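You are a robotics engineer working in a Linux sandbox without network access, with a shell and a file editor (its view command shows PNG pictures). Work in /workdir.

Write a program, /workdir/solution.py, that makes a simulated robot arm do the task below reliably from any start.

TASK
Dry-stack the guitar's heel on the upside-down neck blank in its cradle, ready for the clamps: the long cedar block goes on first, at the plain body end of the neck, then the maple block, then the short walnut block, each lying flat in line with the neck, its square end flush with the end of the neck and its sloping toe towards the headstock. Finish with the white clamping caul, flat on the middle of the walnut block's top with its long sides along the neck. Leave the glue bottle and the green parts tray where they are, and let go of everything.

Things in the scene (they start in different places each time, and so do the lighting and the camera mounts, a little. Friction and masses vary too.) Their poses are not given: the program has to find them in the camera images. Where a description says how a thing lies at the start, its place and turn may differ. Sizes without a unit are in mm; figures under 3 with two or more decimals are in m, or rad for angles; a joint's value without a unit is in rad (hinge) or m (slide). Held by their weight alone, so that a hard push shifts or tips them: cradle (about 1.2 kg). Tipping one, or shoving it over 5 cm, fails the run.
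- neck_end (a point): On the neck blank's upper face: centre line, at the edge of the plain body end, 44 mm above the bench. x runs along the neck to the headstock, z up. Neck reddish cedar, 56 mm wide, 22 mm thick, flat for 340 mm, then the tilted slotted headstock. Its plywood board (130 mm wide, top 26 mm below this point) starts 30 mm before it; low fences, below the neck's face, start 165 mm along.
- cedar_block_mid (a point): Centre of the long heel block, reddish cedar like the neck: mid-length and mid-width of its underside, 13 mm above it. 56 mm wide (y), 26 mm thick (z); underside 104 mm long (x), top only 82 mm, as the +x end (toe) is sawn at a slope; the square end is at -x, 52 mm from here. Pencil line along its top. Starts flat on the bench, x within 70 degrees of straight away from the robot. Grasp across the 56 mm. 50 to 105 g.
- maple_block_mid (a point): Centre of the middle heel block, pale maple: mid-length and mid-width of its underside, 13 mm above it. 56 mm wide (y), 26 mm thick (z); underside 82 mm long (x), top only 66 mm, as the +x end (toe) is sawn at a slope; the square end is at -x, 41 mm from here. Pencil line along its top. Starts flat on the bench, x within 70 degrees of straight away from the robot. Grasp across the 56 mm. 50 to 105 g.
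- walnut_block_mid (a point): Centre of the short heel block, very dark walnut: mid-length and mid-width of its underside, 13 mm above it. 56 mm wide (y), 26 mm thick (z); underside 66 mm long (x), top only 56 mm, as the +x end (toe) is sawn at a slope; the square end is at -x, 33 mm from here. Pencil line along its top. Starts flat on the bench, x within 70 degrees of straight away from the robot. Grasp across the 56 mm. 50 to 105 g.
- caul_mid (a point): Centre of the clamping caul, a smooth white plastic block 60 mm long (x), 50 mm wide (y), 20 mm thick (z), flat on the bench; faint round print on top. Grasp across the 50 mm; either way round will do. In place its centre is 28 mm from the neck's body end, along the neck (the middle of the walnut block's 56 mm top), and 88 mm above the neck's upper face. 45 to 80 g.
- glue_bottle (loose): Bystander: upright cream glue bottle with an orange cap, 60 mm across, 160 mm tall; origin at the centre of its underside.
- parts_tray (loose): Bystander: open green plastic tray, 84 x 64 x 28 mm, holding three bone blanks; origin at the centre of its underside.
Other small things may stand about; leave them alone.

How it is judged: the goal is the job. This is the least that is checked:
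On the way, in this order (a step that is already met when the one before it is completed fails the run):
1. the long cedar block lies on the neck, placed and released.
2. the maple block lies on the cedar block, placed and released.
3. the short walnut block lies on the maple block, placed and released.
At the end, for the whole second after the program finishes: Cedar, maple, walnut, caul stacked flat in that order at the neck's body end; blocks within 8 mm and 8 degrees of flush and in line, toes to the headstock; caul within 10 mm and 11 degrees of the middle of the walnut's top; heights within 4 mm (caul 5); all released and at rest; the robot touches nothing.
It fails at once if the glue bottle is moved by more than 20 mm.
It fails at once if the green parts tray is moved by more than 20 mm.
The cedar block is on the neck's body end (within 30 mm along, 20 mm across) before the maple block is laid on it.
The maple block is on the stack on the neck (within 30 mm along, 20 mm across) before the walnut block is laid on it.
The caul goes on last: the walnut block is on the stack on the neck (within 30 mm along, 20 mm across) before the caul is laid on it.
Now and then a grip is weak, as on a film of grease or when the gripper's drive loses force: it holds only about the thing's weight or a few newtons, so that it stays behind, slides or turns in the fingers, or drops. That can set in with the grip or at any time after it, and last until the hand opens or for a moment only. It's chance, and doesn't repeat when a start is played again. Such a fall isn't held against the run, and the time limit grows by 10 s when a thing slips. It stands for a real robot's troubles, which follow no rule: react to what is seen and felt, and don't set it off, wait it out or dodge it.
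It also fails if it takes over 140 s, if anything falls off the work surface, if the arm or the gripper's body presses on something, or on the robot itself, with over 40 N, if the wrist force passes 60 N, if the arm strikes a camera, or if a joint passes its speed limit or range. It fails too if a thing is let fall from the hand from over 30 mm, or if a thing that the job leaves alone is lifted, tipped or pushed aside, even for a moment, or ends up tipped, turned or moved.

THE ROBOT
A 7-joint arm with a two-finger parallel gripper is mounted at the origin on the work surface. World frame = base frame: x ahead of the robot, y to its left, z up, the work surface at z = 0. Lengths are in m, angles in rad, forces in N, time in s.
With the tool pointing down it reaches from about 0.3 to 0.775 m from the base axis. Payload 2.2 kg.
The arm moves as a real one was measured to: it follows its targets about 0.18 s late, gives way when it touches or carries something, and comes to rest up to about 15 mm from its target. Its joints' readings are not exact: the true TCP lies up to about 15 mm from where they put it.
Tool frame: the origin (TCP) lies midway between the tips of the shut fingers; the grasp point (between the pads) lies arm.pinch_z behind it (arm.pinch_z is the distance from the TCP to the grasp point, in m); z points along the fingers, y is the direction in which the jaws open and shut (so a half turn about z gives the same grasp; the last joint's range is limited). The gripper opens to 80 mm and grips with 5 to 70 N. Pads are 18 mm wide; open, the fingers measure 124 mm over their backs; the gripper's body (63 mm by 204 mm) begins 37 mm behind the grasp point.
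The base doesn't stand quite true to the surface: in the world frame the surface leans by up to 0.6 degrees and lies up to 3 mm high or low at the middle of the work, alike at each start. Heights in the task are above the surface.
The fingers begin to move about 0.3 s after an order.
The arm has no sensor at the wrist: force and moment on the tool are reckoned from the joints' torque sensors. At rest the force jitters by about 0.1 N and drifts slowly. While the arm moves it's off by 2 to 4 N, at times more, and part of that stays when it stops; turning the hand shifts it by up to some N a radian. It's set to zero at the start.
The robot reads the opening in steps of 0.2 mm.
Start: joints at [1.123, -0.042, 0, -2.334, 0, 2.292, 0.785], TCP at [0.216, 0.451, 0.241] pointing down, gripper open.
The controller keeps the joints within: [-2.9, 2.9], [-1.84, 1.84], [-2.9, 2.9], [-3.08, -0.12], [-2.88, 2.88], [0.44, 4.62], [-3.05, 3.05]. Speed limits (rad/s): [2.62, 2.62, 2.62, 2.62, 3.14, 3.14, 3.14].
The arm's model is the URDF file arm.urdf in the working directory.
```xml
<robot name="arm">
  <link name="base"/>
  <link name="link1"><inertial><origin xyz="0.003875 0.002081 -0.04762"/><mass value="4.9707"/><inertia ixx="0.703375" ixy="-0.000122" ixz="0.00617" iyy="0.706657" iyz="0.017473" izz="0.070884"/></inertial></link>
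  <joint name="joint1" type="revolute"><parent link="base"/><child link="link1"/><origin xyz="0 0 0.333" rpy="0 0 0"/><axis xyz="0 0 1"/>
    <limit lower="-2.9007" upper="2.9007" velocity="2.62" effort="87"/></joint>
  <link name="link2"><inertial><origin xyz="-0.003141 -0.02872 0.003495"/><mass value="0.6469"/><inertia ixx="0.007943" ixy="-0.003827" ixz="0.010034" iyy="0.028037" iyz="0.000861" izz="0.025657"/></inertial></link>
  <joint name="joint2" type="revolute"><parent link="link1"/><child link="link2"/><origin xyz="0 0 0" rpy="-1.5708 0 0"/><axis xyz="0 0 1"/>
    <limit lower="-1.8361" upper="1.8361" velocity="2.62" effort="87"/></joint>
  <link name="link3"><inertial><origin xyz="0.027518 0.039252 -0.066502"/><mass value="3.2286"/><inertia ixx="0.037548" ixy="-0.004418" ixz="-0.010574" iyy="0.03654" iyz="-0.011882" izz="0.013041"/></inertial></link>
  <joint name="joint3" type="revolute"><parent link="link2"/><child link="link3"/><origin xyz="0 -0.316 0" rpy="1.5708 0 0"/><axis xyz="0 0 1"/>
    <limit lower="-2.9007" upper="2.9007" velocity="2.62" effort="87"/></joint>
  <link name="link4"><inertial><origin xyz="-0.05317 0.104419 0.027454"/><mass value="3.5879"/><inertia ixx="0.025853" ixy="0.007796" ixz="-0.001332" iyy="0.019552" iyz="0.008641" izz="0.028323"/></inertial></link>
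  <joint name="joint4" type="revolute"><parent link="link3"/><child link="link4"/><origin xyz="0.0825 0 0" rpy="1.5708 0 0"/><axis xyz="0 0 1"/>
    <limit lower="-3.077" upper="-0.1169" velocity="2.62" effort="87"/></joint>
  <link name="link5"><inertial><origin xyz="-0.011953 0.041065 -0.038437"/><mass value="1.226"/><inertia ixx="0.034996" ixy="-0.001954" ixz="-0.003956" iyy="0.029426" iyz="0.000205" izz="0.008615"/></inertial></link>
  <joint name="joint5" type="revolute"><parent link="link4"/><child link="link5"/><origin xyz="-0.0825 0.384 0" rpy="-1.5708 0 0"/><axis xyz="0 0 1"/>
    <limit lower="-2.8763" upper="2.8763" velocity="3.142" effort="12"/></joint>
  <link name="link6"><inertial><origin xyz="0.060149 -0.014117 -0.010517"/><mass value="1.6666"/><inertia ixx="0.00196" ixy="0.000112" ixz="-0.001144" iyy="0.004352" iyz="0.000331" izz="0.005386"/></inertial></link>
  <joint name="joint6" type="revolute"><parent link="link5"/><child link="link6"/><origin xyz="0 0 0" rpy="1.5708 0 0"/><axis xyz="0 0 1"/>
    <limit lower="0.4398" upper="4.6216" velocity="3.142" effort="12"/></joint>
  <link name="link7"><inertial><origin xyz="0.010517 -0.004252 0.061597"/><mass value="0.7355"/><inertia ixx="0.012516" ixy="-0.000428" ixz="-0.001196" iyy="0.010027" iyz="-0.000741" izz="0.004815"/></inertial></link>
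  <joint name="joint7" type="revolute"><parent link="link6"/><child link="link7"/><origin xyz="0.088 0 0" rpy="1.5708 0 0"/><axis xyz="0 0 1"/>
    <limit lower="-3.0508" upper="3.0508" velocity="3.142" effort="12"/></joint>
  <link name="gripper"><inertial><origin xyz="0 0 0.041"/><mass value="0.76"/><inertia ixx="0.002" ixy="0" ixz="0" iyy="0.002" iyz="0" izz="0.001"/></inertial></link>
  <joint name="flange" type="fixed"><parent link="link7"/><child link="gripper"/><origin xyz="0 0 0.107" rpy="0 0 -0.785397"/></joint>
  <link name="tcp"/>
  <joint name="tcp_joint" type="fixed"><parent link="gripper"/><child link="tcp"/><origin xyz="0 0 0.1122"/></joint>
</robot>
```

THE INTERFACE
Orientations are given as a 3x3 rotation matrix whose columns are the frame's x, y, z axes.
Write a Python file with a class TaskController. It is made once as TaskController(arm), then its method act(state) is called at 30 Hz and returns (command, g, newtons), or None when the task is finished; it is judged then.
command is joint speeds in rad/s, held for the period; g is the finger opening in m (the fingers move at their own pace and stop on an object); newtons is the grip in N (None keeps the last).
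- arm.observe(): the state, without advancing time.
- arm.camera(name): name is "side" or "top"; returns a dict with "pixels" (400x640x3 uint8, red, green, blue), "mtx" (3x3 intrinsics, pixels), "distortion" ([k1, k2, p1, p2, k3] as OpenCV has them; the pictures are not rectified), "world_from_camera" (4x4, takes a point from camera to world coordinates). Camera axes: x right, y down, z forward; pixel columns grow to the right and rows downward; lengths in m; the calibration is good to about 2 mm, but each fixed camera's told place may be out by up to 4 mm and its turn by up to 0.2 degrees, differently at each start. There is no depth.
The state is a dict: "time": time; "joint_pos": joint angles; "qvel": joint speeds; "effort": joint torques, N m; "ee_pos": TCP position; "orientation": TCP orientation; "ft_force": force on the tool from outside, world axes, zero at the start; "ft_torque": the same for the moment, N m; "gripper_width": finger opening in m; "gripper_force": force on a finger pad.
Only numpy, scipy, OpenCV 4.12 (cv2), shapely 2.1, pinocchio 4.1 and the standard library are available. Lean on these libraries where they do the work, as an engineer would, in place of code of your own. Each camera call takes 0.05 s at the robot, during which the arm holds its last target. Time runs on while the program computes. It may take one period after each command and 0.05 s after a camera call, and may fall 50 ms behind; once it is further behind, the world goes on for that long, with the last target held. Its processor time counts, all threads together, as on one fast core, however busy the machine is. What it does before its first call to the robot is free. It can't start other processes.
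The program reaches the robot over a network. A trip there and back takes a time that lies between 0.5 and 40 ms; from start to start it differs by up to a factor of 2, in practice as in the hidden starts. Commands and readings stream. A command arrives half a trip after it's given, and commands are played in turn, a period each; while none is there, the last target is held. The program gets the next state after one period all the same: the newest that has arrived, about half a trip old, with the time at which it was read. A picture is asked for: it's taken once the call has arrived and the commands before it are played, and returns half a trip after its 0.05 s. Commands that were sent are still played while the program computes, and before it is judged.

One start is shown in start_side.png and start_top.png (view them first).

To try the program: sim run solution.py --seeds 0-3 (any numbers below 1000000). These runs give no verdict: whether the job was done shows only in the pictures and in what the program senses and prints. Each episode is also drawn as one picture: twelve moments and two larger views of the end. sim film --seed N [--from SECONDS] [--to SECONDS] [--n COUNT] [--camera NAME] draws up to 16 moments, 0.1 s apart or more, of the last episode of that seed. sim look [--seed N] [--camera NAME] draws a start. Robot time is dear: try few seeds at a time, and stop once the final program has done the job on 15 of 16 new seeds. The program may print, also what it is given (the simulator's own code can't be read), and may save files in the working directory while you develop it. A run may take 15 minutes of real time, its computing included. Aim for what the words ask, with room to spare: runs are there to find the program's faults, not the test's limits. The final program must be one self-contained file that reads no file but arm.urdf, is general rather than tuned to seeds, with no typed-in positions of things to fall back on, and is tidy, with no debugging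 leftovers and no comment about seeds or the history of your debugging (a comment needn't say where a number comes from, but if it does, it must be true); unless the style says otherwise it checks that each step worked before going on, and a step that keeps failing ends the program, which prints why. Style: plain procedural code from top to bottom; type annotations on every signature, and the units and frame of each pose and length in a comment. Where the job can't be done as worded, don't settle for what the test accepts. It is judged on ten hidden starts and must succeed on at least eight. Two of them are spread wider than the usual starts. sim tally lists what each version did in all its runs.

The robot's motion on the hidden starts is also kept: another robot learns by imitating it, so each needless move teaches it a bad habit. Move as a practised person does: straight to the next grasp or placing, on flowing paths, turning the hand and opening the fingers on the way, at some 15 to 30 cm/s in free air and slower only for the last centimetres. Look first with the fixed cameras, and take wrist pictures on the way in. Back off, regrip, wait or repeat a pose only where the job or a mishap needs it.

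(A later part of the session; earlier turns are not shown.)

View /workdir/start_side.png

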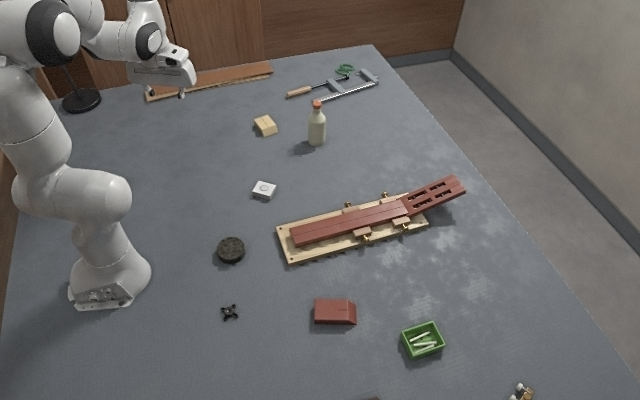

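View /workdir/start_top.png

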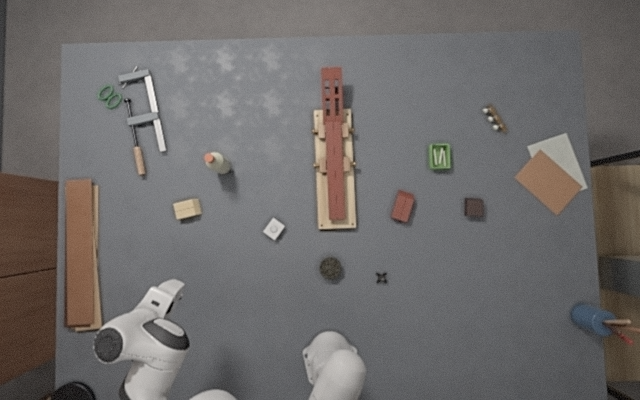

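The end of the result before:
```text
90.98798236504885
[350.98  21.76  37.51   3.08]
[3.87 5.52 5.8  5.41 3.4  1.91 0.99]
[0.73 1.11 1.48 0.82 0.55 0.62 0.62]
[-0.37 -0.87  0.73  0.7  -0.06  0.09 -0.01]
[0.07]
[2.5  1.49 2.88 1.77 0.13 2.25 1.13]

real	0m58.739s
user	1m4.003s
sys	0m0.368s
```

```bash
cd /workdir; cat > dev/p1.py <<'E'
"""Dry-stack a guitar heel on the neck blank: cedar, maple, walnut, then the caul.

The fixed cameras find the neck and the pieces by fitting their edges. They also see two
dark marks on the wrist, and one Kalman filter ties things, cameras and arm together.
Each piece is gripped, carried, set down by touch and checked before the next is gripped.

Units are m, rad, s and N, and px in pictures. The frame is the world (base) frame unless
a comment says otherwise. Three kinds of pose are used:
  frame   4x4 matrix, world from body, translation in m
  spot    (x, y, yaw) in m, m, rad, world frame, of a thing that lies level
  stance  (x, y, z, yaw, pitch) in m and rad, world frame, of the hand's grasp point;
          pitch 0 points straight down, positive pitch leans the wrist along the yaw
"""
from collections.abc import Callable, Generator
from dataclasses import dataclass, field
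from itertools import product
from typing import Any

import cv2
import numpy as np
import pinocchio as pin
from scipy.interpolate import BSpline
from scipy.ndimage import gaussian_filter1d
from scipy.optimize import linear_sum_assignment

Array = np.ndarray
Command = tuple[Array, float, float]  # joint speeds in rad/s, opening in m, grip in N
Steps = Generator[Command, None, Any]

cv2.setNumThreads(1)

# ---------------------------------------------------------------- the job

# In stacking order: length of the underside, length of the top, width, thickness, in m.
# A piece's own frame is at mid-height over the middle of its underside, x towards the toe.
PIECES = {
    "cedar": (0.104, 0.082, 0.056, 0.026),
    "maple": (0.082, 0.066, 0.056, 0.026),
    "walnut": (0.066, 0.056, 0.056, 0.026),
    "caul": (0.060, 0.060, 0.050, 0.020),
}
# Where each piece's centre belongs: (x, z) in m, in the frame of the neck's end.
SEATS = {"cedar": (0.052, 0.013), "maple": (0.041, 0.039),
         "walnut": (0.033, 0.065), "caul": (0.028, 0.088)}
NECK_TOP = 0.044       # m above the bench
BOARD_TOP = 0.018      # m above the bench
REACH = (0.27, 0.80)   # m from the base axis: where things are looked for

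# Corners 0-3 of a wedge go round its underside, corners 4-7 round its top.
FACES = np.array([[3, 2, 1, 0], [4, 5, 6, 7], [0, 1, 5, 4],
                  [1, 2, 6, 5], [2, 3, 7, 6], [3, 0, 4, 7]])
# Each edge: its two corners, then the two faces that meet there.
EDGES = np.array([sorted(set(FACES[a]) & set(FACES[b])) + [a, b]
                  for a in range(6) for b in range(a) if set(FACES[a]) & set(FACES[b])])
# Upper edges of the neck and its board: end points in m, in the frame of the neck's end.
NECK_EDGES = np.array(
    [[[0, -0.028, 0], [0, 0.028, 0]]]
    + [[[-0.03, 0, -0.026], [-0.03, y, -0.026]] for y in (-0.065, 0.065)]
    + [[[x, y, 0], [x + 0.08, y, 0]] for x in (0, 0.08, 0.16, 0.24) for y in (-0.028, 0.028)]
    + [[[x, y, -0.026], [x + 0.09, y, -0.026]] for x in (-0.03, 0.06) for y in (-0.065, 0.065)])

# ---------------------------------------------------------------- the robot

MODEL = pin.buildModelFromUrdf("arm.urdf")
DATA = MODEL.createData()
TCP = MODEL.getFrameId("tcp")
PERIOD = 1 / 30  # s

# Calibration of this cell, fitted to pictures of it; the filter refines it in every run.
JOINT_OFFSETS = np.array([-2.2, 8.3, 5.7, -6.0, 25.0, -8.0, 0.5]) * 1e-3  # rad, true - read
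BENCH_PLANE = np.array([0.0, 0.0, 0.0])  # height in m at BENCH_MIDDLE, slopes along x and y
BENCH_MIDDLE = np.array([0.5, 0.0])      # m, world
# The marks: the rim of the dark disc on top of the wrist (m, frame of link 6) and the
# middle of the dark button above the hand (m, tool frame).
RIM = np.array([[0.0888 + 0.0338 * np.cos(a), 0.0723 - 0.0077 * np.cos(a), 0.0329 * np.sin(a)]
                for a in np.linspace(0, 2 * np.pi, 24, endpoint=False)])
BUTTON = np.array([0.0, 0.0582, -0.1518])

# Layout of the filter's state: joint offsets (rad), each camera's shift and turn (m, rad,
# world), the bench plane, then the spots of the neck's end and of the pieces.
SLOT = {"joints": slice(0, 7), "top": slice(7, 13), "side": slice(13, 19),
        "bench": slice(19, 22)}
SLOT |= {name: slice(22 + 3 * i, 25 + 3 * i) for i, name in enumerate(["neck", *PIECES])}
SPOT_SPREAD = np.array([0.03, 0.03, 0.3])  # m, m, rad: doubt about a spot not yet measured
CAMERAS = ("top", "side")


@dataclass
class View:
    """A picture with its calibration as told."""
    name: str
    rgb: Array         # colours, scaled so that the bench's are 1
    mtx: Array         # intrinsics, px
    distortion: Array
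    frame: Array       # world from camera


@dataclass
class Scene:
    """What is believed about the cell and the things in it."""
    mean: Array        # the filter's state, see SLOT
    cov: Array
    # How each thing rests: a frame relative to its spot on the bench (height and tilt).
    rest: dict[str, Array] = field(default_factory=dict)
    # Things to leave alone, as spheres (x, y, z, radius) in m, world.
    clutter: Array = field(default_factory=lambda: np.zeros((0, 4)))
    # The bench's colour in each camera.
    grey: dict[str, Array] = field(default_factory=dict)


class JobError(Exception):
    """A step keeps failing, so the job ends."""


# ---------------------------------------------------------------- geometry

def wrap(angle: Any, period: float = 2 * np.pi) -> Any:
    """The angle (rad) brought to within half a period of zero."""
    return (angle + period / 2) % period - period / 2


def make_frame(position: Any, roll: float = 0.0, pitch: float = 0.0, yaw: float = 0.0) -> Array:
    """A frame from a position (m) and angles (rad) in its parent frame."""
    frame = np.eye(4)
    frame[:3, :3] = pin.rpy.rpyToMatrix(float(roll), float(pitch), float(yaw))
    frame[:3, 3] = position
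    return frame


def transform(frames: Array, points: Array) -> Array:
    """Body points (m) in the parent frame, for one frame or a stack of frames."""
    return points @ frames[..., :3, :3].swapaxes(-1, -2) + frames[..., None, :3, 3]


def grid(*axes: Any) -> Array:
    """All combinations of the axes' values, one to a row."""
    return np.stack(np.meshgrid(*axes, indexing="ij"), -1).reshape(-1, len(axes)).astype(float)


def corners(name: str) -> Array:
    """A piece's eight corners in m, in its own frame."""
    under, top, width, thick = PIECES[name]
    return np.array([[x - under / 2, y * width / 2, z * thick / 2]
                     for length, z in ((under, -1), (top, 1))
                     for x, y in ((0, -1), (length, -1), (length, 1), (0, 1))])


def bench_height(mean: Array, xy: Array) -> Any:
    """World z (m) of the bench at xy (m, world)."""
    plane = mean[SLOT["bench"]]
    return plane[0] + (xy - BENCH_MIDDLE) @ plane[1:]


def spot_frames(mean: Array, spots: Array, rest: Array) -> Array:
    """Frames of a thing that rests in the given way at one spot or at many."""
    frames = np.tile(np.eye(4), spots.shape[:-1] + (1, 1))
    cos, sin = np.cos(spots[..., 2]), np.sin(spots[..., 2])
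    frames[..., 0, 0], frames[..., 0, 1] = cos, -sin
    frames[..., 1, 0], frames[..., 1, 1] = sin, cos
    frames[..., :2, 3] = spots[..., :2]
    frames[..., 2, 3] = bench_height(mean, spots[..., :2])
    return frames @ rest


def frame_of(scene: Scene, name: str) -> Array:
    """The believed frame of a piece or of the neck's end."""
    return spot_frames(scene.mean, scene.mean[SLOT[name]], scene.rest[name])


def seat_frame(scene: Scene, name: str) -> Array:
    """The frame that a piece has when it is in its place on the stack."""
    along, above = SEATS[name]
    return frame_of(scene, "neck") @ make_frame([along, 0, above])


def tool_frame(joints: Array) -> Array:
    """The tool frame at these true joint angles (rad); leaves the links' frames in DATA."""
    pin.framesForwardKinematics(MODEL, DATA, joints)
    return DATA.oMf[TCP].homogeneous


# ---------------------------------------------------------------- cameras

def make_view(scene: Scene, name: str, shots: list[dict]) -> View:
    """One view from pictures of a still scene, averaged against noise."""
    rgb = np.mean([shot["pixels"] for shot in shots], axis=0, dtype=np.float32)
    if name not in scene.grey:
        rows, cols = rgb.shape[0] // 4, rgb.shape[1] // 4
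        scene.grey[name] = np.median(rgb[rows:-rows:3, cols:-cols:3], axis=(0, 1))
    return View(name, rgb / scene.grey[name], shots[0]["mtx"], shots[0]["distortion"],
                shots[0]["world_from_camera"])


def camera_pose(mean: Array, view: View) -> tuple[Array, Array]:
    """The camera's corrected rotation and position (m) in the world."""
    error = mean[SLOT[view.name]]
    return pin.exp3(error[3:]) @ view.frame[:3, :3], view.frame[:3, 3] + error[:3]


def project(mean: Array, view: View, points: Array) -> Array:
    """Pixels of world points (m). Much faster than cv2.projectPoints, which adds Jacobians."""
    rotation, position = camera_pose(mean, view)
    local = (points - position) @ rotation
    x, y = local[..., 0] / local[..., 2], local[..., 1] / local[..., 2]
    k1, k2, p1, p2, k3 = view.distortion
    r2 = x * x + y * y
    gain = 1 + r2 * (k1 + r2 * (k2 + r2 * k3)) + 2 * (p1 * y + p2 * x)
    bent = np.stack([x * gain + p2 * r2, y * gain + p1 * r2], -1)
    return bent * np.diag(view.mtx)[:2] + view.mtx[:2, 2]


def unproject(mean: Array, view: View, pixels: Array, height: float) -> Array:
    """World points (m) seen at the pixels, taken to lie at this world z (m)."""
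    rotation, position = camera_pose(mean, view)
    flat = cv2.undistortPoints(np.array(pixels, float).reshape(-1, 1, 2), view.mtx,
                               view.distortion)[:, 0]
    rays = np.c_[flat, np.ones(len(flat))] @ rotation.T
    return position + rays * (height - position[2]) / rays[:, 2:]


def in_picture(view: View, pixels: Array, border: float = 2) -> Array:
    """Which pixels lie at least this far (px) inside the picture."""
    size = np.array(view.rgb.shape[1::-1])
    return ((pixels >= border) & (pixels < size - 1 - border)).all(-1)


def sample(image: Array, pixels: Array) -> Array:
    """The image's values at fractional pixels."""
    where = pixels.reshape(len(pixels), -1, 2).astype(np.float32)
    values = cv2.remap(image, where, None, cv2.INTER_CUBIC, borderMode=cv2.BORDER_REPLICATE)
    return values.reshape(pixels.shape[:-1] + image.shape[2:])


def tints(rgb: Array) -> tuple[Array, Array, Array]:
    """Redness, yellowness and brightness; the first two are 0 on the bench, lit or shaded."""
    bright = (rgb[..., 0] + rgb[..., 1] + rgb[..., 2]) / 3 + 0.01
    return (rgb[..., 0] - rgb[..., 1]) / bright, (rgb[..., 1] - rgb[..., 2]) / bright, bright


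# ---------------------------------------------------------------- the filter

def new_scene() -> Scene:
    """The belief before any picture."""
    spread = np.r_[[0.003] * 7, ([0.0025] * 3 + [0.002] * 3) * 2, 0.003, 0.01, 0.01,
                   np.tile(SPOT_SPREAD, 1 + len(PIECES))]
    mean = np.zeros(len(spread))
    mean[SLOT["joints"]], mean[SLOT["bench"]] = JOINT_OFFSETS, BENCH_PLANE
    return Scene(mean, np.diag(spread ** 2))


def assume(scene: Scene, name: str, spot: Array, rest: Array) -> None:
    """Forget where a thing was and take it to be at about this spot."""
    slot = SLOT[name]
    scene.mean[slot], scene.rest[name] = spot, rest
    scene.cov[slot, :] = scene.cov[:, slot] = 0
    scene.cov[slot, slot] = np.diag(SPOT_SPREAD ** 2)


def update(scene: Scene, misfit: Callable[[Array], Array]) -> None:
    """Kalman update; misfit(state) is prediction less measurement, in standard deviations."""
    now = misfit(scene.mean)
    step = 1e-5
    slope = np.array([misfit(mean) - now
                      for mean in scene.mean + step * np.eye(len(scene.mean))]).T / step
    gain = np.linalg.solve(slope @ scene.cov @ slope.T + np.eye(len(now)), slope @ scene.cov).T
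    scene.mean = scene.mean - gain @ now
    scene.cov = scene.cov - gain @ slope @ scene.cov


def note_spot(scene: Scene, view: View, name: str, spot: Array) -> None:
    """Tell the filter that this view, as now calibrated, shows a thing at the spot."""
    def pixel(mean: Array, at: Array) -> Array:
        return project(mean, view, spot_frames(mean, at, scene.rest[name])[:3, 3])

    seen = pixel(scene.mean, spot)
    yaw_noise = 0.005 if name == "neck" else 0.02  # rad

    def misfit(mean: Array) -> Array:
        believed = mean[SLOT[name]]
        return np.r_[(pixel(mean, believed) - seen) / 0.3, wrap(believed[2] - spot[2]) / yaw_noise]

    update(scene, misfit)


# ---------------------------------------------------------------- seeing the wrist

def mark_pixels(mean: Array, view: View, reading: Array) -> tuple[Array, Array]:
    """Expected pixels of the disc's rim and of the button, at these joint readings (rad)."""
    button = transform(tool_frame(reading + mean[SLOT["joints"]]), BUTTON[None])
    pixels = project(mean, view, np.r_[transform(DATA.oMi[6].homogeneous, RIM), button])
    return pixels[:-1], pixels[-1]


def find_rim(view: View, rim: Array) -> tuple[Array, Array, Array]:
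    """Pixels of the dark disc's rim near the expected ones, their normals, and which count."""
    along = np.roll(rim, -1, 0) - np.roll(rim, 1, 0)
    normals = along[:, ::-1] * [1, -1] / np.linalg.norm(along, axis=1, keepdims=True)
    normals *= np.sign(np.sum(normals * (rim - rim.mean(0))))
    out = normals[:, None]

    def rise(pixels: Array) -> Array:
        return (sample(view.rgb, pixels + 0.7 * out) - sample(view.rgb, pixels - 0.7 * out))[..., 1]

    shifts = grid(range(-8, 9), range(-8, 9))  # px
    rim = rim + shifts[np.minimum(rise(rim[:, None] + shifts), 0.4).sum(0).argmax()]
    offsets = np.linspace(-1.6, 1.6, 33)  # px
    rises = gaussian_filter1d(rise(rim[:, None] + offsets[:, None] * out), 3, axis=1)
    best = offsets[rises.argmax(1)]
    good = (rises.max(1) > 0.15) & (np.abs(best) < 1.4) & in_picture(view, rim)
    return rim + best[:, None] * normals, normals, good & (good.mean() > 0.65)


def find_button(view: View, near: Array, reach: float) -> Array | None:
    """The pixel of the dark button, if it shows within reach (px) of the expected pixel."""
    if not in_picture(view, near, 17):
        return None
    col, row = np.round(near).astype(int) - 15
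    patch = view.rgb[row:row + 31, col:col + 31].mean(2) + 0.01
    dark = 1 - patch / cv2.morphologyEx(patch, cv2.MORPH_CLOSE, np.ones((9, 9)))
    count, labels, stats, _ = cv2.connectedComponentsWithStats(np.uint8(dark > 0.4))
    for label in range(1, count):
        around = cv2.dilate(np.uint8(labels == label), np.ones((3, 3)))
        moments = cv2.moments(around * np.clip(dark - 0.2, 0, 0.4))
        centre = np.array([moments["m10"], moments["m01"]]) / moments["m00"] + [col, row]
        if (8 < stats[label, cv2.CC_STAT_AREA] < 90 and stats[label, 2:4].max() < 15
                and np.linalg.norm(centre - near) < reach):
            return centre
    return None


def note_wrist(scene: Scene, view: View, reading: Array) -> None:
    """Tell the filter where the view shows the wrist's marks at these joint readings (rad)."""
    rim, normals, good = find_rim(view, mark_pixels(scene.mean, view, reading)[0])

    def rim_misfit(mean: Array) -> Array:
        return np.sum((mark_pixels(mean, view, reading)[0] - rim) * normals, 1)[good] / 0.9

    if good.any():
        update(scene, rim_misfit)
    button = find_button(view, mark_pixels(scene.mean, view, reading)[1], 1.5 if good.any() else 5)

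    def button_misfit(mean: Array) -> Array:
        return (mark_pixels(mean, view, reading)[1] - button) / 0.3

    if button is not None:
        update(scene, button_misfit)


# ---------------------------------------------------------------- fitting edges

def across_lines(view: View, ends: Array, offsets: tuple[float, ...], parts: int) -> Array:
    """Mean colours beside lines, at offsets (px) across them, for each part of each line.

    ends holds pixels, as (candidate, line, end, 2).
    The result is (offset, candidate, line, part, colour).
    """
    ends = ends.astype(np.float32)
    along = ends[..., 1:, :] - ends[..., :1, :]
    normal = along[..., ::-1] * np.float32([1, -1])
    normal /= np.linalg.norm(along, axis=-1, keepdims=True) + 1e-6
    points = ends[..., :1, :] + along * np.linspace(0.07, 0.93, 9, dtype=np.float32)[:, None]
    blend = np.kron(np.eye(parts), np.tile(np.eye(3), (9 // parts, 1))) * parts / 9
    colours = np.array([sample(view.rgb, points + offset * normal) for offset in offsets])
    means = colours.reshape(-1, 27) @ np.float32(blend)
    return means.reshape(colours.shape[:3] + (parts, 3))


def edge_evidence(view: View, ends: Array) -> Array:
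    """Each line's length (px) times how sure it is, from -0.3 to 0.7, that an edge runs there."""
    left, right = across_lines(view, ends, (-0.6, 0.6), 3)
    # Steps in hue count for more than steps in brightness, which shadows make too.
    step = (left - right).reshape(-1, 3) @ np.float32([[0.33, 3, 0], [0.33, -3, 3], [0.33, 0, -3]])
    contrast = np.sqrt(np.einsum("ij,ij->i", step, step)).reshape(left.shape[:-1])
    sure = (contrast / (contrast + 0.15)).mean(-1) - 0.3
    length = np.linalg.norm(ends[..., 1, :] - ends[..., 0, :], axis=-1)
    return sure * length * in_picture(view, ends.mean(-2))


def match(mean: Array, view: View, name: str, frames: Array) -> Array:
    """How well the view bears out each candidate frame of a thing, in px of sure edge."""
    if name == "neck":
        ends = project(mean, view, transform(frames, NECK_EDGES.reshape(-1, 3)))
        return edge_evidence(view, ends.reshape(len(frames), -1, 2, 2)).sum(1)
    pixels = project(mean, view, transform(frames, corners(name)))
    first = pixels[:, FACES[:, 2]] - pixels[:, FACES[:, 0]]
    second = pixels[:, FACES[:, 3]] - pixels[:, FACES[:, 1]]
    area = (first[..., 1] * second[..., 0] - first[..., 0] * second[..., 1]) / 2
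    # A face counts fully when it looks at the camera and is wide enough to be resolved.
    shown = np.clip(area / np.linalg.norm(first, axis=-1) / 2, 0, 1)
    score = np.sum(edge_evidence(view, pixels[:, EDGES[:, :2]]) * shown[:, EDGES[:, 2:]].max(2), 1)
    if name != "caul":
        pencil = (pixels[:, [4, 5]] + pixels[:, [7, 6]]) / 2
        left, middle, right = across_lines(view, pencil[:, None], (-1.5, 0, 1.5), 1).mean((2, 3, 4))
        ridge = np.abs(middle - np.median([left, middle, right], axis=0))
        score += 10 * shown[:, 1] * ridge / (ridge + 0.05)
    return score


def refine(mean: Array, view: View, name: str, rest: Array, spot: Array) -> tuple[float, Array]:
    """The best score and spot within a few mm and degrees of the given spot."""
    steps = grid(*[range(-1, 2)] * 3) * [0.0016, 0.0016, 0.008 if name == "neck" else 0.05]
    for scale in (1, 1, 0.6, 0.4, 0.25, 0.15):
        spots = spot + steps * scale
        scores = match(mean, view, name, spot_frames(mean, spots, rest))
        spot = spots[scores.argmax()]
    return float(scores.max()), spot


def search(mean: Array, view: View, name: str, rest: Array, xy: Array, span: float,
           yaws: Array, keep: int = 1) -> list[tuple[float, Array]]:
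    """Scores and spots, best first, of the fits within span (m) of xy (m, world)."""
    shifts = np.linspace(-span, span, 2 * round(span / 0.003) + 1)
    spots = grid(yaws, xy[0] + shifts, xy[1] + shifts)[:, [1, 2, 0]]
    scores = match(mean, view, name, spot_frames(mean, spots, rest))
    fits = []
    for _ in range(keep):
        spot = spots[scores.argmax()]
        fits.append(refine(mean, view, name, rest, spot))
        scores[(np.abs(wrap(spots - spot)) < [0.005, 0.005, 0.3]).all(1)] = -np.inf
    return [fits[i] for i in np.argsort([-score for score, _ in fits])]


def measure(scene: Scene, view: View, name: str, span: float) -> float:
    """Refit a thing within span (m) of its believed spot, tell the filter, give the score."""
    believed = scene.mean[SLOT[name]]
    score, spot = search(scene.mean, view, name, scene.rest[name], believed[:2], span,
                         believed[2:], 2)[0]
    note_spot(scene, view, name, spot)
    return score


def in_frame(scene: Scene, view: View, name: str, frame: Array) -> bool:
    """Whether a piece with this frame lies wholly inside the picture."""
    return in_picture(view, project(scene.mean, view, transform(frame, corners(name)))).all()


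# ---------------------------------------------------------------- finding things

def blobs(mask: Array, least: int) -> list[Array]:
    """The pixels (column, row) of each patch of the mask that has at least so many."""
    clean = cv2.morphologyEx(np.uint8(mask), cv2.MORPH_OPEN, np.ones((3, 3)))
    _, labels, stats, _ = cv2.connectedComponentsWithStats(clean, connectivity=4)
    return [np.argwhere(labels[row:row + rows, col:col + cols] == label)[:, ::-1] + [col, row]
            for label, (col, row, cols, rows, area) in enumerate(stats) if label and area >= least]


def find_neck(scene: Scene, top: View, side: View) -> None:
    """Find the neck, a long red strip whose plain end is the one nearer to the robot."""
    red, yellow, _ = tints(cv2.GaussianBlur(top.rgb, (0, 0), 1))
    rest = make_frame([0, 0, NECK_TOP])
    best, best_spot = 0.0, None
    for level in (0.22, 0.12, 0.04):  # glare pales the wood
        for pixels in blobs((red > level) & (red > 1.2 * yellow), 800):
            xy = unproject(scene.mean, top, pixels[::3], NECK_TOP)[:, :2]
            centre = xy.mean(0)
            spreads, axes = np.linalg.eigh(np.cov(xy.T))
            axis = axes[:, 1] * np.sign(axes[:, 1] @ centre)
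            end = centre + axis * np.percentile((xy - centre) @ axis, 0.5)
            if spreads[0] < 0.025 ** 2 and REACH[0] < np.linalg.norm(end) < REACH[1]:
                yaws = np.arctan2(axis[1], axis[0]) + np.linspace(-0.045, 0.045, 7)
                score, spot = search(scene.mean, top, "neck", rest, end, 0.012, yaws)[0]
                if score > best:
                    best, best_spot = score, spot
        if best > 80:
            break
    if best_spot is None:
        raise JobError("the neck is not to be seen")
    assume(scene, "neck", best_spot, rest)
    note_spot(scene, top, "neck", best_spot)
    measure(scene, side, "neck", 0.015)


def cover(scene: Scene, view: View, points: Array) -> Array:
    """A mask of the pixels inside the convex outline of the world points (m)."""
    mask = np.zeros(view.rgb.shape[:2], np.uint8)
    outline = cv2.convexHull(np.int32(project(scene.mean, view, points).round()))
    return cv2.fillConvexPoly(mask, outline, 1) > 0


def find_bottle(scene: Scene, top: View) -> Array:
    """The glue bottle, found by its orange cap, as spheres (x, y, z, radius) in m, world."""
    red, yellow, _ = tints(cv2.GaussianBlur(top.rgb, (0, 0), 1))
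    best, bottle = 0.0, None
    for pixels in blobs((red > 0.12) & (yellow > 0.06), 25):
        cap = unproject(scene.mean, top, pixels, 0.153)[:, :2]
        xy = cap.mean(0)
        if np.ptp(cap, axis=0).max() < 0.05 and np.linalg.norm(xy) < REACH[1] + 0.2:
            body = project(scene.mean, top, grid(xy[0] + np.r_[-0.015, 0.015],
                                                 xy[1] + np.r_[-0.015, 0.015], [0.02, 0.06]))
            cream = np.mean((sample(yellow, body) > 0.05) & (np.abs(sample(red, body)) < 0.05))
            if cream > best:
                best, bottle = cream, xy
    if bottle is None:
        raise JobError("the glue bottle is not to be seen, so the hand can't keep clear of it")
    heights = np.linspace(0.015, 0.15, 10)  # m above the bench
    radii = np.interp(heights, [0.1, 0.135], [0.031, 0.018])  # m
    return np.c_[np.tile(bottle, (len(heights), 1)), heights, radii]


def loose_things(scene: Scene, top: View, bottle: Array) -> list[Array]:
    """The pixels of each coloured or white thing near the robot, bar cradle and bottle."""
    red, yellow, bright = tints(cv2.GaussianBlur(top.rgb, (0, 0), 0.8))
    around = cv2.medianBlur(np.uint8(np.clip(bright * 100, 1, 255)), 51) / 100
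    mask = (np.hypot(red, yellow) > 0.05) | (bright > 1.22 * around)
    board = grid([-0.037, 0.52], [-0.072, 0.072], [-0.04, -0.026])  # m, neck frame
    mask &= ~cover(scene, top, transform(frame_of(scene, "neck"), board))
    ring = np.array([[np.cos(a), np.sin(a), 0] for a in np.linspace(0, 2 * np.pi, 16)])
    skin = bottle[:, None, :3] + (bottle[:, None, 3:] + 0.006) * ring
    mask &= ~cover(scene, top, skin.reshape(-1, 3))
    return [pixels for pixels in blobs(mask, 12) if len(pixels) < 1500
            and REACH[0] < np.linalg.norm(unproject(scene.mean, top, pixels.mean(0), 0)) < 0.9]


def looks_like(name: str, colours: Array) -> bool:
    """Whether these colours, one to a row, could be the piece's in any light."""
    red, yellow, bright = tints(np.median(colours, axis=0))
    if name == "caul":
        return abs(red) < 0.04 and yellow < 0.09 and bright > 0.7
    if name == "maple":
        return yellow > 0.045 and 0 < red < 0.8 * yellow and bright > 0.7
    if name == "cedar":
        return red > max(0.03, 0.8 * yellow) and (red > 0.25 or bright > 1)
    return red > max(0.015, 0.6 * yellow) and red * bright < 0.2


def find_pieces(scene: Scene, top: View, side: View, things: list[Array]) -> list[Array]:
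    """Tell the four pieces among the things by colour and shape; give back the others."""
    scores = np.zeros((len(PIECES), len(things)))
    fits = {}
    rests = {name: make_frame([0, 0, size[3] / 2]) for name, size in PIECES.items()}
    for (row, name), (col, pixels) in product(enumerate(PIECES), enumerate(things)):
        length, _, width, thick = PIECES[name]
        xy = unproject(scene.mean, top, pixels, thick / 2)[:, :2]
        area = cv2.contourArea(cv2.convexHull(np.float32(xy))) / (length * width)
        if 0.5 < area < 1.9 and looks_like(name, top.rgb[pixels[:, 1], pixels[:, 0]]):
            centre, _, degrees = cv2.minAreaRect(np.float32(xy * 1000))
            quarters = np.arange(2 if name == "caul" else 4) * np.pi / 2
            yaws = np.radians(degrees) + grid(quarters, [-0.15, 0, 0.15]).sum(1)
            fits[name, col] = search(scene.mean, top, name, rests[name], np.array(centre) / 1000,
                                     0.009, yaws, 5)
            scores[row, col] = max(fits[name, col][0][0], 0)
    rows, cols = linear_sum_assignment(scores, maximize=True)
    chosen = {row: col for row, col in zip(rows, cols) if scores[row, col] > 5}
    for row, name in enumerate(PIECES):
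        if row not in chosen:
            raise JobError(f"the {name} piece is not to be seen")
        settle_spot(scene, [top, side], name, rests[name], [s for _, s in fits[name, chosen[row]]])
    return [pixels for col, pixels in enumerate(things) if col not in cols]


def settle_spot(scene: Scene, views: list[View], name: str, rest: Array,
                spots: list[Array]) -> None:
    """Let the views vote among a piece's candidate spots, and note the winner."""
    views = [view for view in views
             if in_frame(scene, view, name, spot_frames(scene.mean, spots[0], rest))]
    votes = [[search(scene.mean, view, name, rest, spot[:2], 0.006, spot[2:])[0][0]
              for view in views] for spot in spots]
    DBG.append((name, np.array(spots), np.array(votes)))
    assume(scene, name, spots[np.sum(votes, axis=1).argmax()], rest)
    for view in views:
        measure(scene, view, name, 0.006)


def survey(scene: Scene, top: View, side: View, reading: Array) -> None:
    """Find everything in the first pictures, taken at these joint readings (rad)."""
    note_wrist(scene, top, reading)
    note_wrist(scene, side, reading)
    find_neck(scene, top, side)
    bottle = find_bottle(scene, top)
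    others = find_pieces(scene, top, side, loose_things(scene, top, bottle))
    spheres = [bottle]
    for pixels in others:
        sparse = pixels[(pixels % 2 == 0).all(1)]
        spheres.append(np.c_[unproject(scene.mean, top, sparse, 0.026), np.full(len(sparse), 0.002)])
    scene.clutter = np.vstack(spheres)
DBG=[]
E
cat > dev/tv.py <<'E'
from c import *
import time,importlib,glob,os
S=importlib.import_module(os.environ.get('M','p1'))
def draw(sc,v,name,T=None,k=5,W=220):
    T=S.frame_of(sc,name) if T is None else T;u=S.project(sc.mean,v,T[:3,3]);A=np.array([[k,0,W/2-k*u[0]],[0,k,W/2-k*u[1]]])
    im=cv2.warpAffine(np.clip(v.rgb[...,::-1]*130,0,255).astype(np.uint8),A,(W,W),flags=cv2.INTER_CUBIC)
    P=S.NECK_EDGES.reshape(-1,3) if name=='neck' else S.corners(name)
    for i,p in enumerate(S.project(sc.mean,v,S.transform(T,P))):cv2.circle(im,tuple(np.round((A@np.r_[p,1])*8).astype(int)),14,(0,255,0) if i>3 else (255,120,0),-1,cv2.LINE_AA,3)
    return im
if __name__=='__main__':
  ims=[];pl=[]
  for s in eval(sys.argv[1]):
    d=L(f's{s}');t=time.process_time();sc=S.new_scene();V=[S.make_view(sc,n,d[n]) for n in S.CAMERAS];S.DBG.clear()
    try:S.survey(sc,*V,d['st']['joint_pos'])
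    except S.JobError as e:print(s,e);continue
    o=f'{s} t={time.process_time()-t:.2f} '
    for n,sp,vo in S.DBG:
        b=vo.sum(1).argmax();oth=abs(S.wrap(sp[:,2]-sp[b,2]))>.5;m=sc.mean[S.SLOT[n]]
        o+=f'| {n} yaw {np.degrees(S.wrap(m[2])):4.0f} rel {np.degrees(S.wrap(m[2]-np.arctan2(m[1],m[0]))):4.0f} {vo[b].round()} m{(vo[b]-vo[oth].max(0)).round() if oth.any() else ""} '
    print(o);pl.append(sc.mean[19:22]*1e3)
    for n in os.environ.get('N','walnut,neck').split(','):
        for v in V:ims.append(cv2.putText(draw(sc,v,n),str(s),(3,14),0,.5,(0,255,255)))
  print(np.mean(pl,0),np.std(pl,0));cv2.imwrite('pics/z.png',tile(ims,8))
E
OMP_NUM_THREADS=1 python3 dev/tv.py 'range(16)'
```

View /workdir/pics/z.png

```text
0 t=0.86 | cedar yaw   23 rel   52 [52. 81.] m[ 7. 31.] | maple yaw  -77 rel  -31 [51.] m[13.] | walnut yaw  -55 rel  -92 [39. 40.] m[6. 7.] | caul yaw   24 rel    4 [37. 38.] m[16. 12.] 
1 t=0.75 | cedar yaw  -17 rel  -35 [44. 60.] m[ 9. 13.] | maple yaw   15 rel   48 [49. 78.] m[ 7. 23.] | walnut yaw  -35 rel  -65 [29. 39.] m[7. 8.] | caul yaw  156 rel -167 [36. 54.] m[17. 33.] 
2 t=0.72 | cedar yaw  -49 rel  -85 [62. 57.] m[15. 16.] | maple yaw  -24 rel    2 [52. 70.] m[10. 20.] | walnut yaw  -13 rel   35 [27.] m[4.] | caul yaw   98 rel   72 [37. 37.] m[12. 13.] 
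3 t=0.92 | cedar yaw  -40 rel  -22 [43. 77.] m[ 6. 20.] | maple yaw    3 rel  -37 [50. 61.] m[ 5. 18.] | walnut yaw   50 rel   90 [23. 34.] m[3. 8.] | caul yaw  137 rel  104 [37. 34.] m[18. 11.] 
4 t=0.79 | cedar yaw  -41 rel  -76 [46. 49.] m[8. 8.] | maple yaw  -15 rel  -33 [45. 42.] m[8. 9.] | walnut yaw  -41 rel   -4 [27. 52.] m[4. 9.] | caul yaw  163 rel -170 [38. 53.] m[19. 30.] 
5 t=0.90 | cedar yaw  -47 rel   -8 [50. 81.] m | maple yaw  -53 rel  -93 [54. 53.] m[5. 9.] | walnut yaw   34 rel    4 [25. 44.] m[2. 6.] | caul yaw  103 rel  129 [33. 44.] m[17. 19.] 
6 t=0.83 | cedar yaw   -5 rel  -43 [48. 51.] m[11. 10.] | maple yaw   28 rel   67 [48. 91.] m[ 2. 24.] | walnut yaw   23 rel   55 [28. 55.] m[ 7. 13.] | caul yaw  111 rel   86 [33. 43.] m[14. 18.] 
7 t=0.89 | cedar yaw   57 rel   19 [50. 48.] m | maple yaw  -26 rel   14 [51. 78.] m[ 7. 16.] | walnut yaw    6 rel   38 [23. 43.] m[ 1. 11.] | caul yaw   71 rel   41 [36. 33.] m[15. 13.] 
8 t=0.79 | cedar yaw  -25 rel    8 [53. 74.] m[ 9. 18.] | maple yaw  -53 rel  -81 [46. 53.] m[7. 9.] | walnut yaw  -16 rel   29 [34.] m[4.] | caul yaw   58 rel   11 [38. 31.] m 
9 t=0.79 | cedar yaw   70 rel  110 [44. 61.] m[ 3. 24.] | maple yaw  -55 rel  -98 [52. 51.] m[5. 9.] | walnut yaw   34 rel   79 [22. 36.] m[ 6. 10.] | caul yaw   89 rel   66 [32. 34.] m[13. 17.] 
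10 t=0.70 | cedar yaw   68 rel   86 [37. 37.] m[ 3. 17.] | maple yaw  -32 rel  -52 [44. 51.] m[3. 6.] | walnut yaw   85 rel  114 [19. 31.] m[ 6. 12.] | caul yaw   11 rel  -32 [38. 34.] m 
11 t=0.81 | cedar yaw  -72 rel  -28 [55. 81.] m[10. 28.] | maple yaw   -9 rel  -44 [43. 41.] m[ 6. 10.] | walnut yaw   94 rel   10 [ 17. -19.] m[-3.  3.] | caul yaw   55 rel  104 [39.] m[14.] 
12 t=0.82 | cedar yaw  -60 rel  -17 [53. 93.] m[ 4. 12.] | maple yaw   20 rel   -4 [49. 63.] m[10. 15.] | walnut yaw    2 rel  -42 [31. 33.] m[4. 6.] | caul yaw   99 rel  134 [36. 66.] m[16. 50.] 
13 t=0.74 | cedar yaw  -82 rel -124 [60. 53.] m[21. 12.] | maple yaw   21 rel   62 [48. 84.] m[ 6. 25.] | walnut yaw   -3 rel   32 [19. 44.] m[ 2. 16.] | caul yaw  164 rel  133 [36. 37.] m[16. 18.] 
14 t=0.81 | cedar yaw   25 rel   43 [48. 76.] m[ 5. 17.] | maple yaw  -54 rel   -4 [57.] m[11.] | walnut yaw  -26 rel  -49 [23. 38.] m[3. 8.] | caul yaw   22 rel  -13 [40. 36.] m[14.  8.] 
15 t=0.74 | cedar yaw   -4 rel  -29 [42. 57.] m[ 6. 12.] | maple yaw   62 rel  105 [51.] m[4.] | walnut yaw   82 rel   97 [26. 47.] m[ 7. -2.] | caul yaw   90 rel   47 [33. 36.] m[15. 14.] 
[ 1.16 -1.99  2.01] [0.73 1.73 2.89]
```

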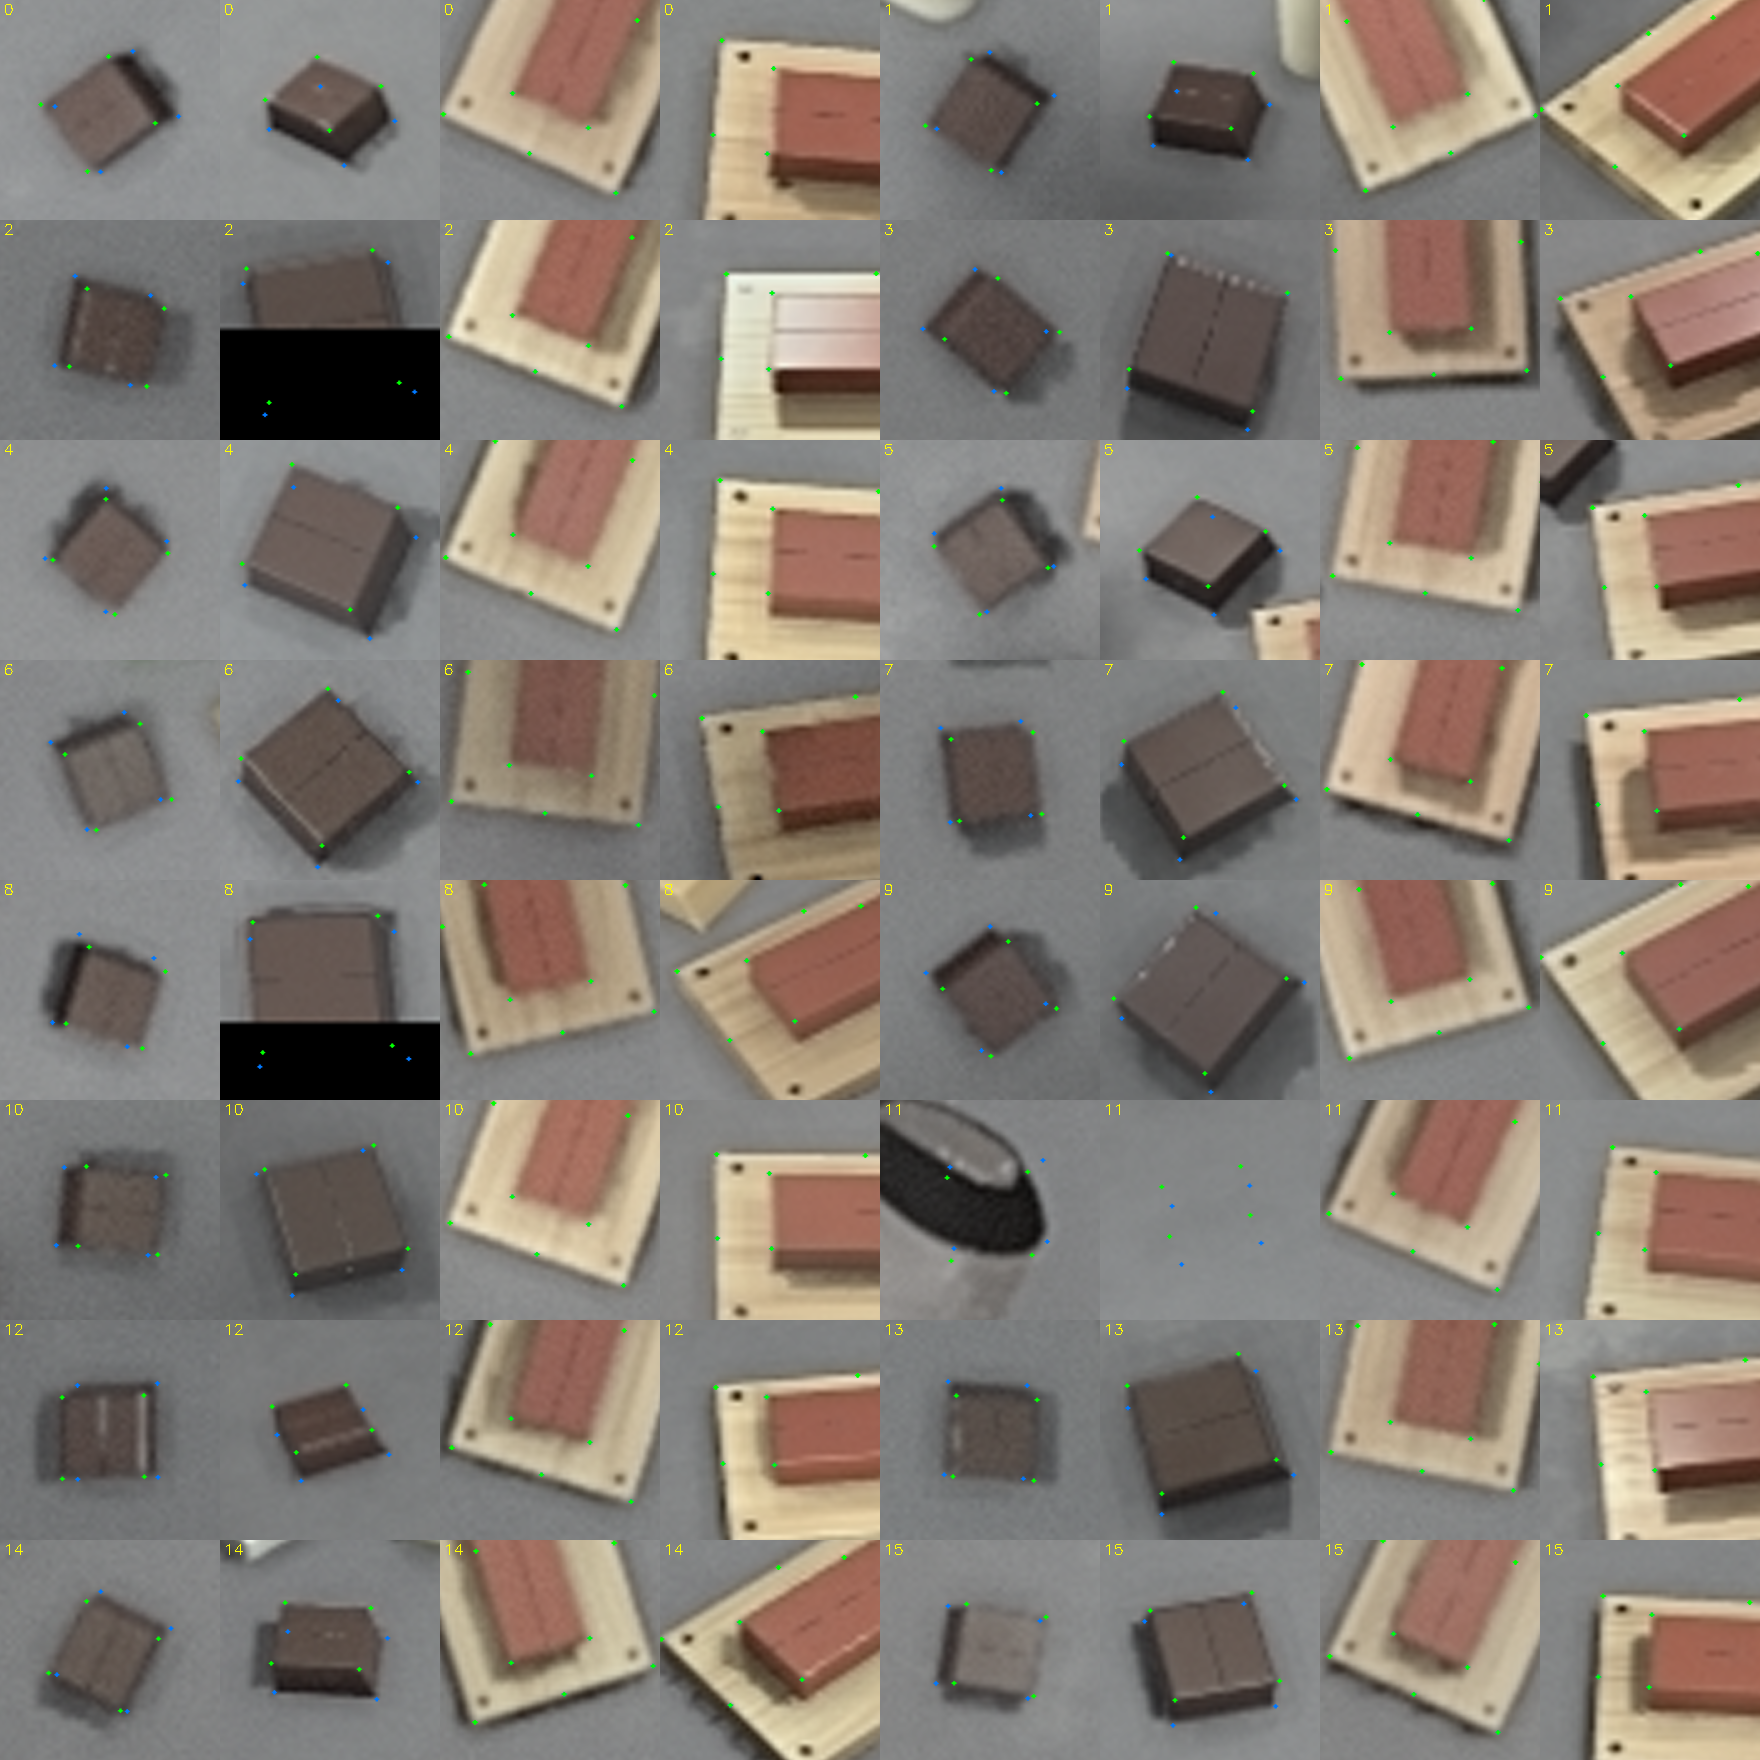

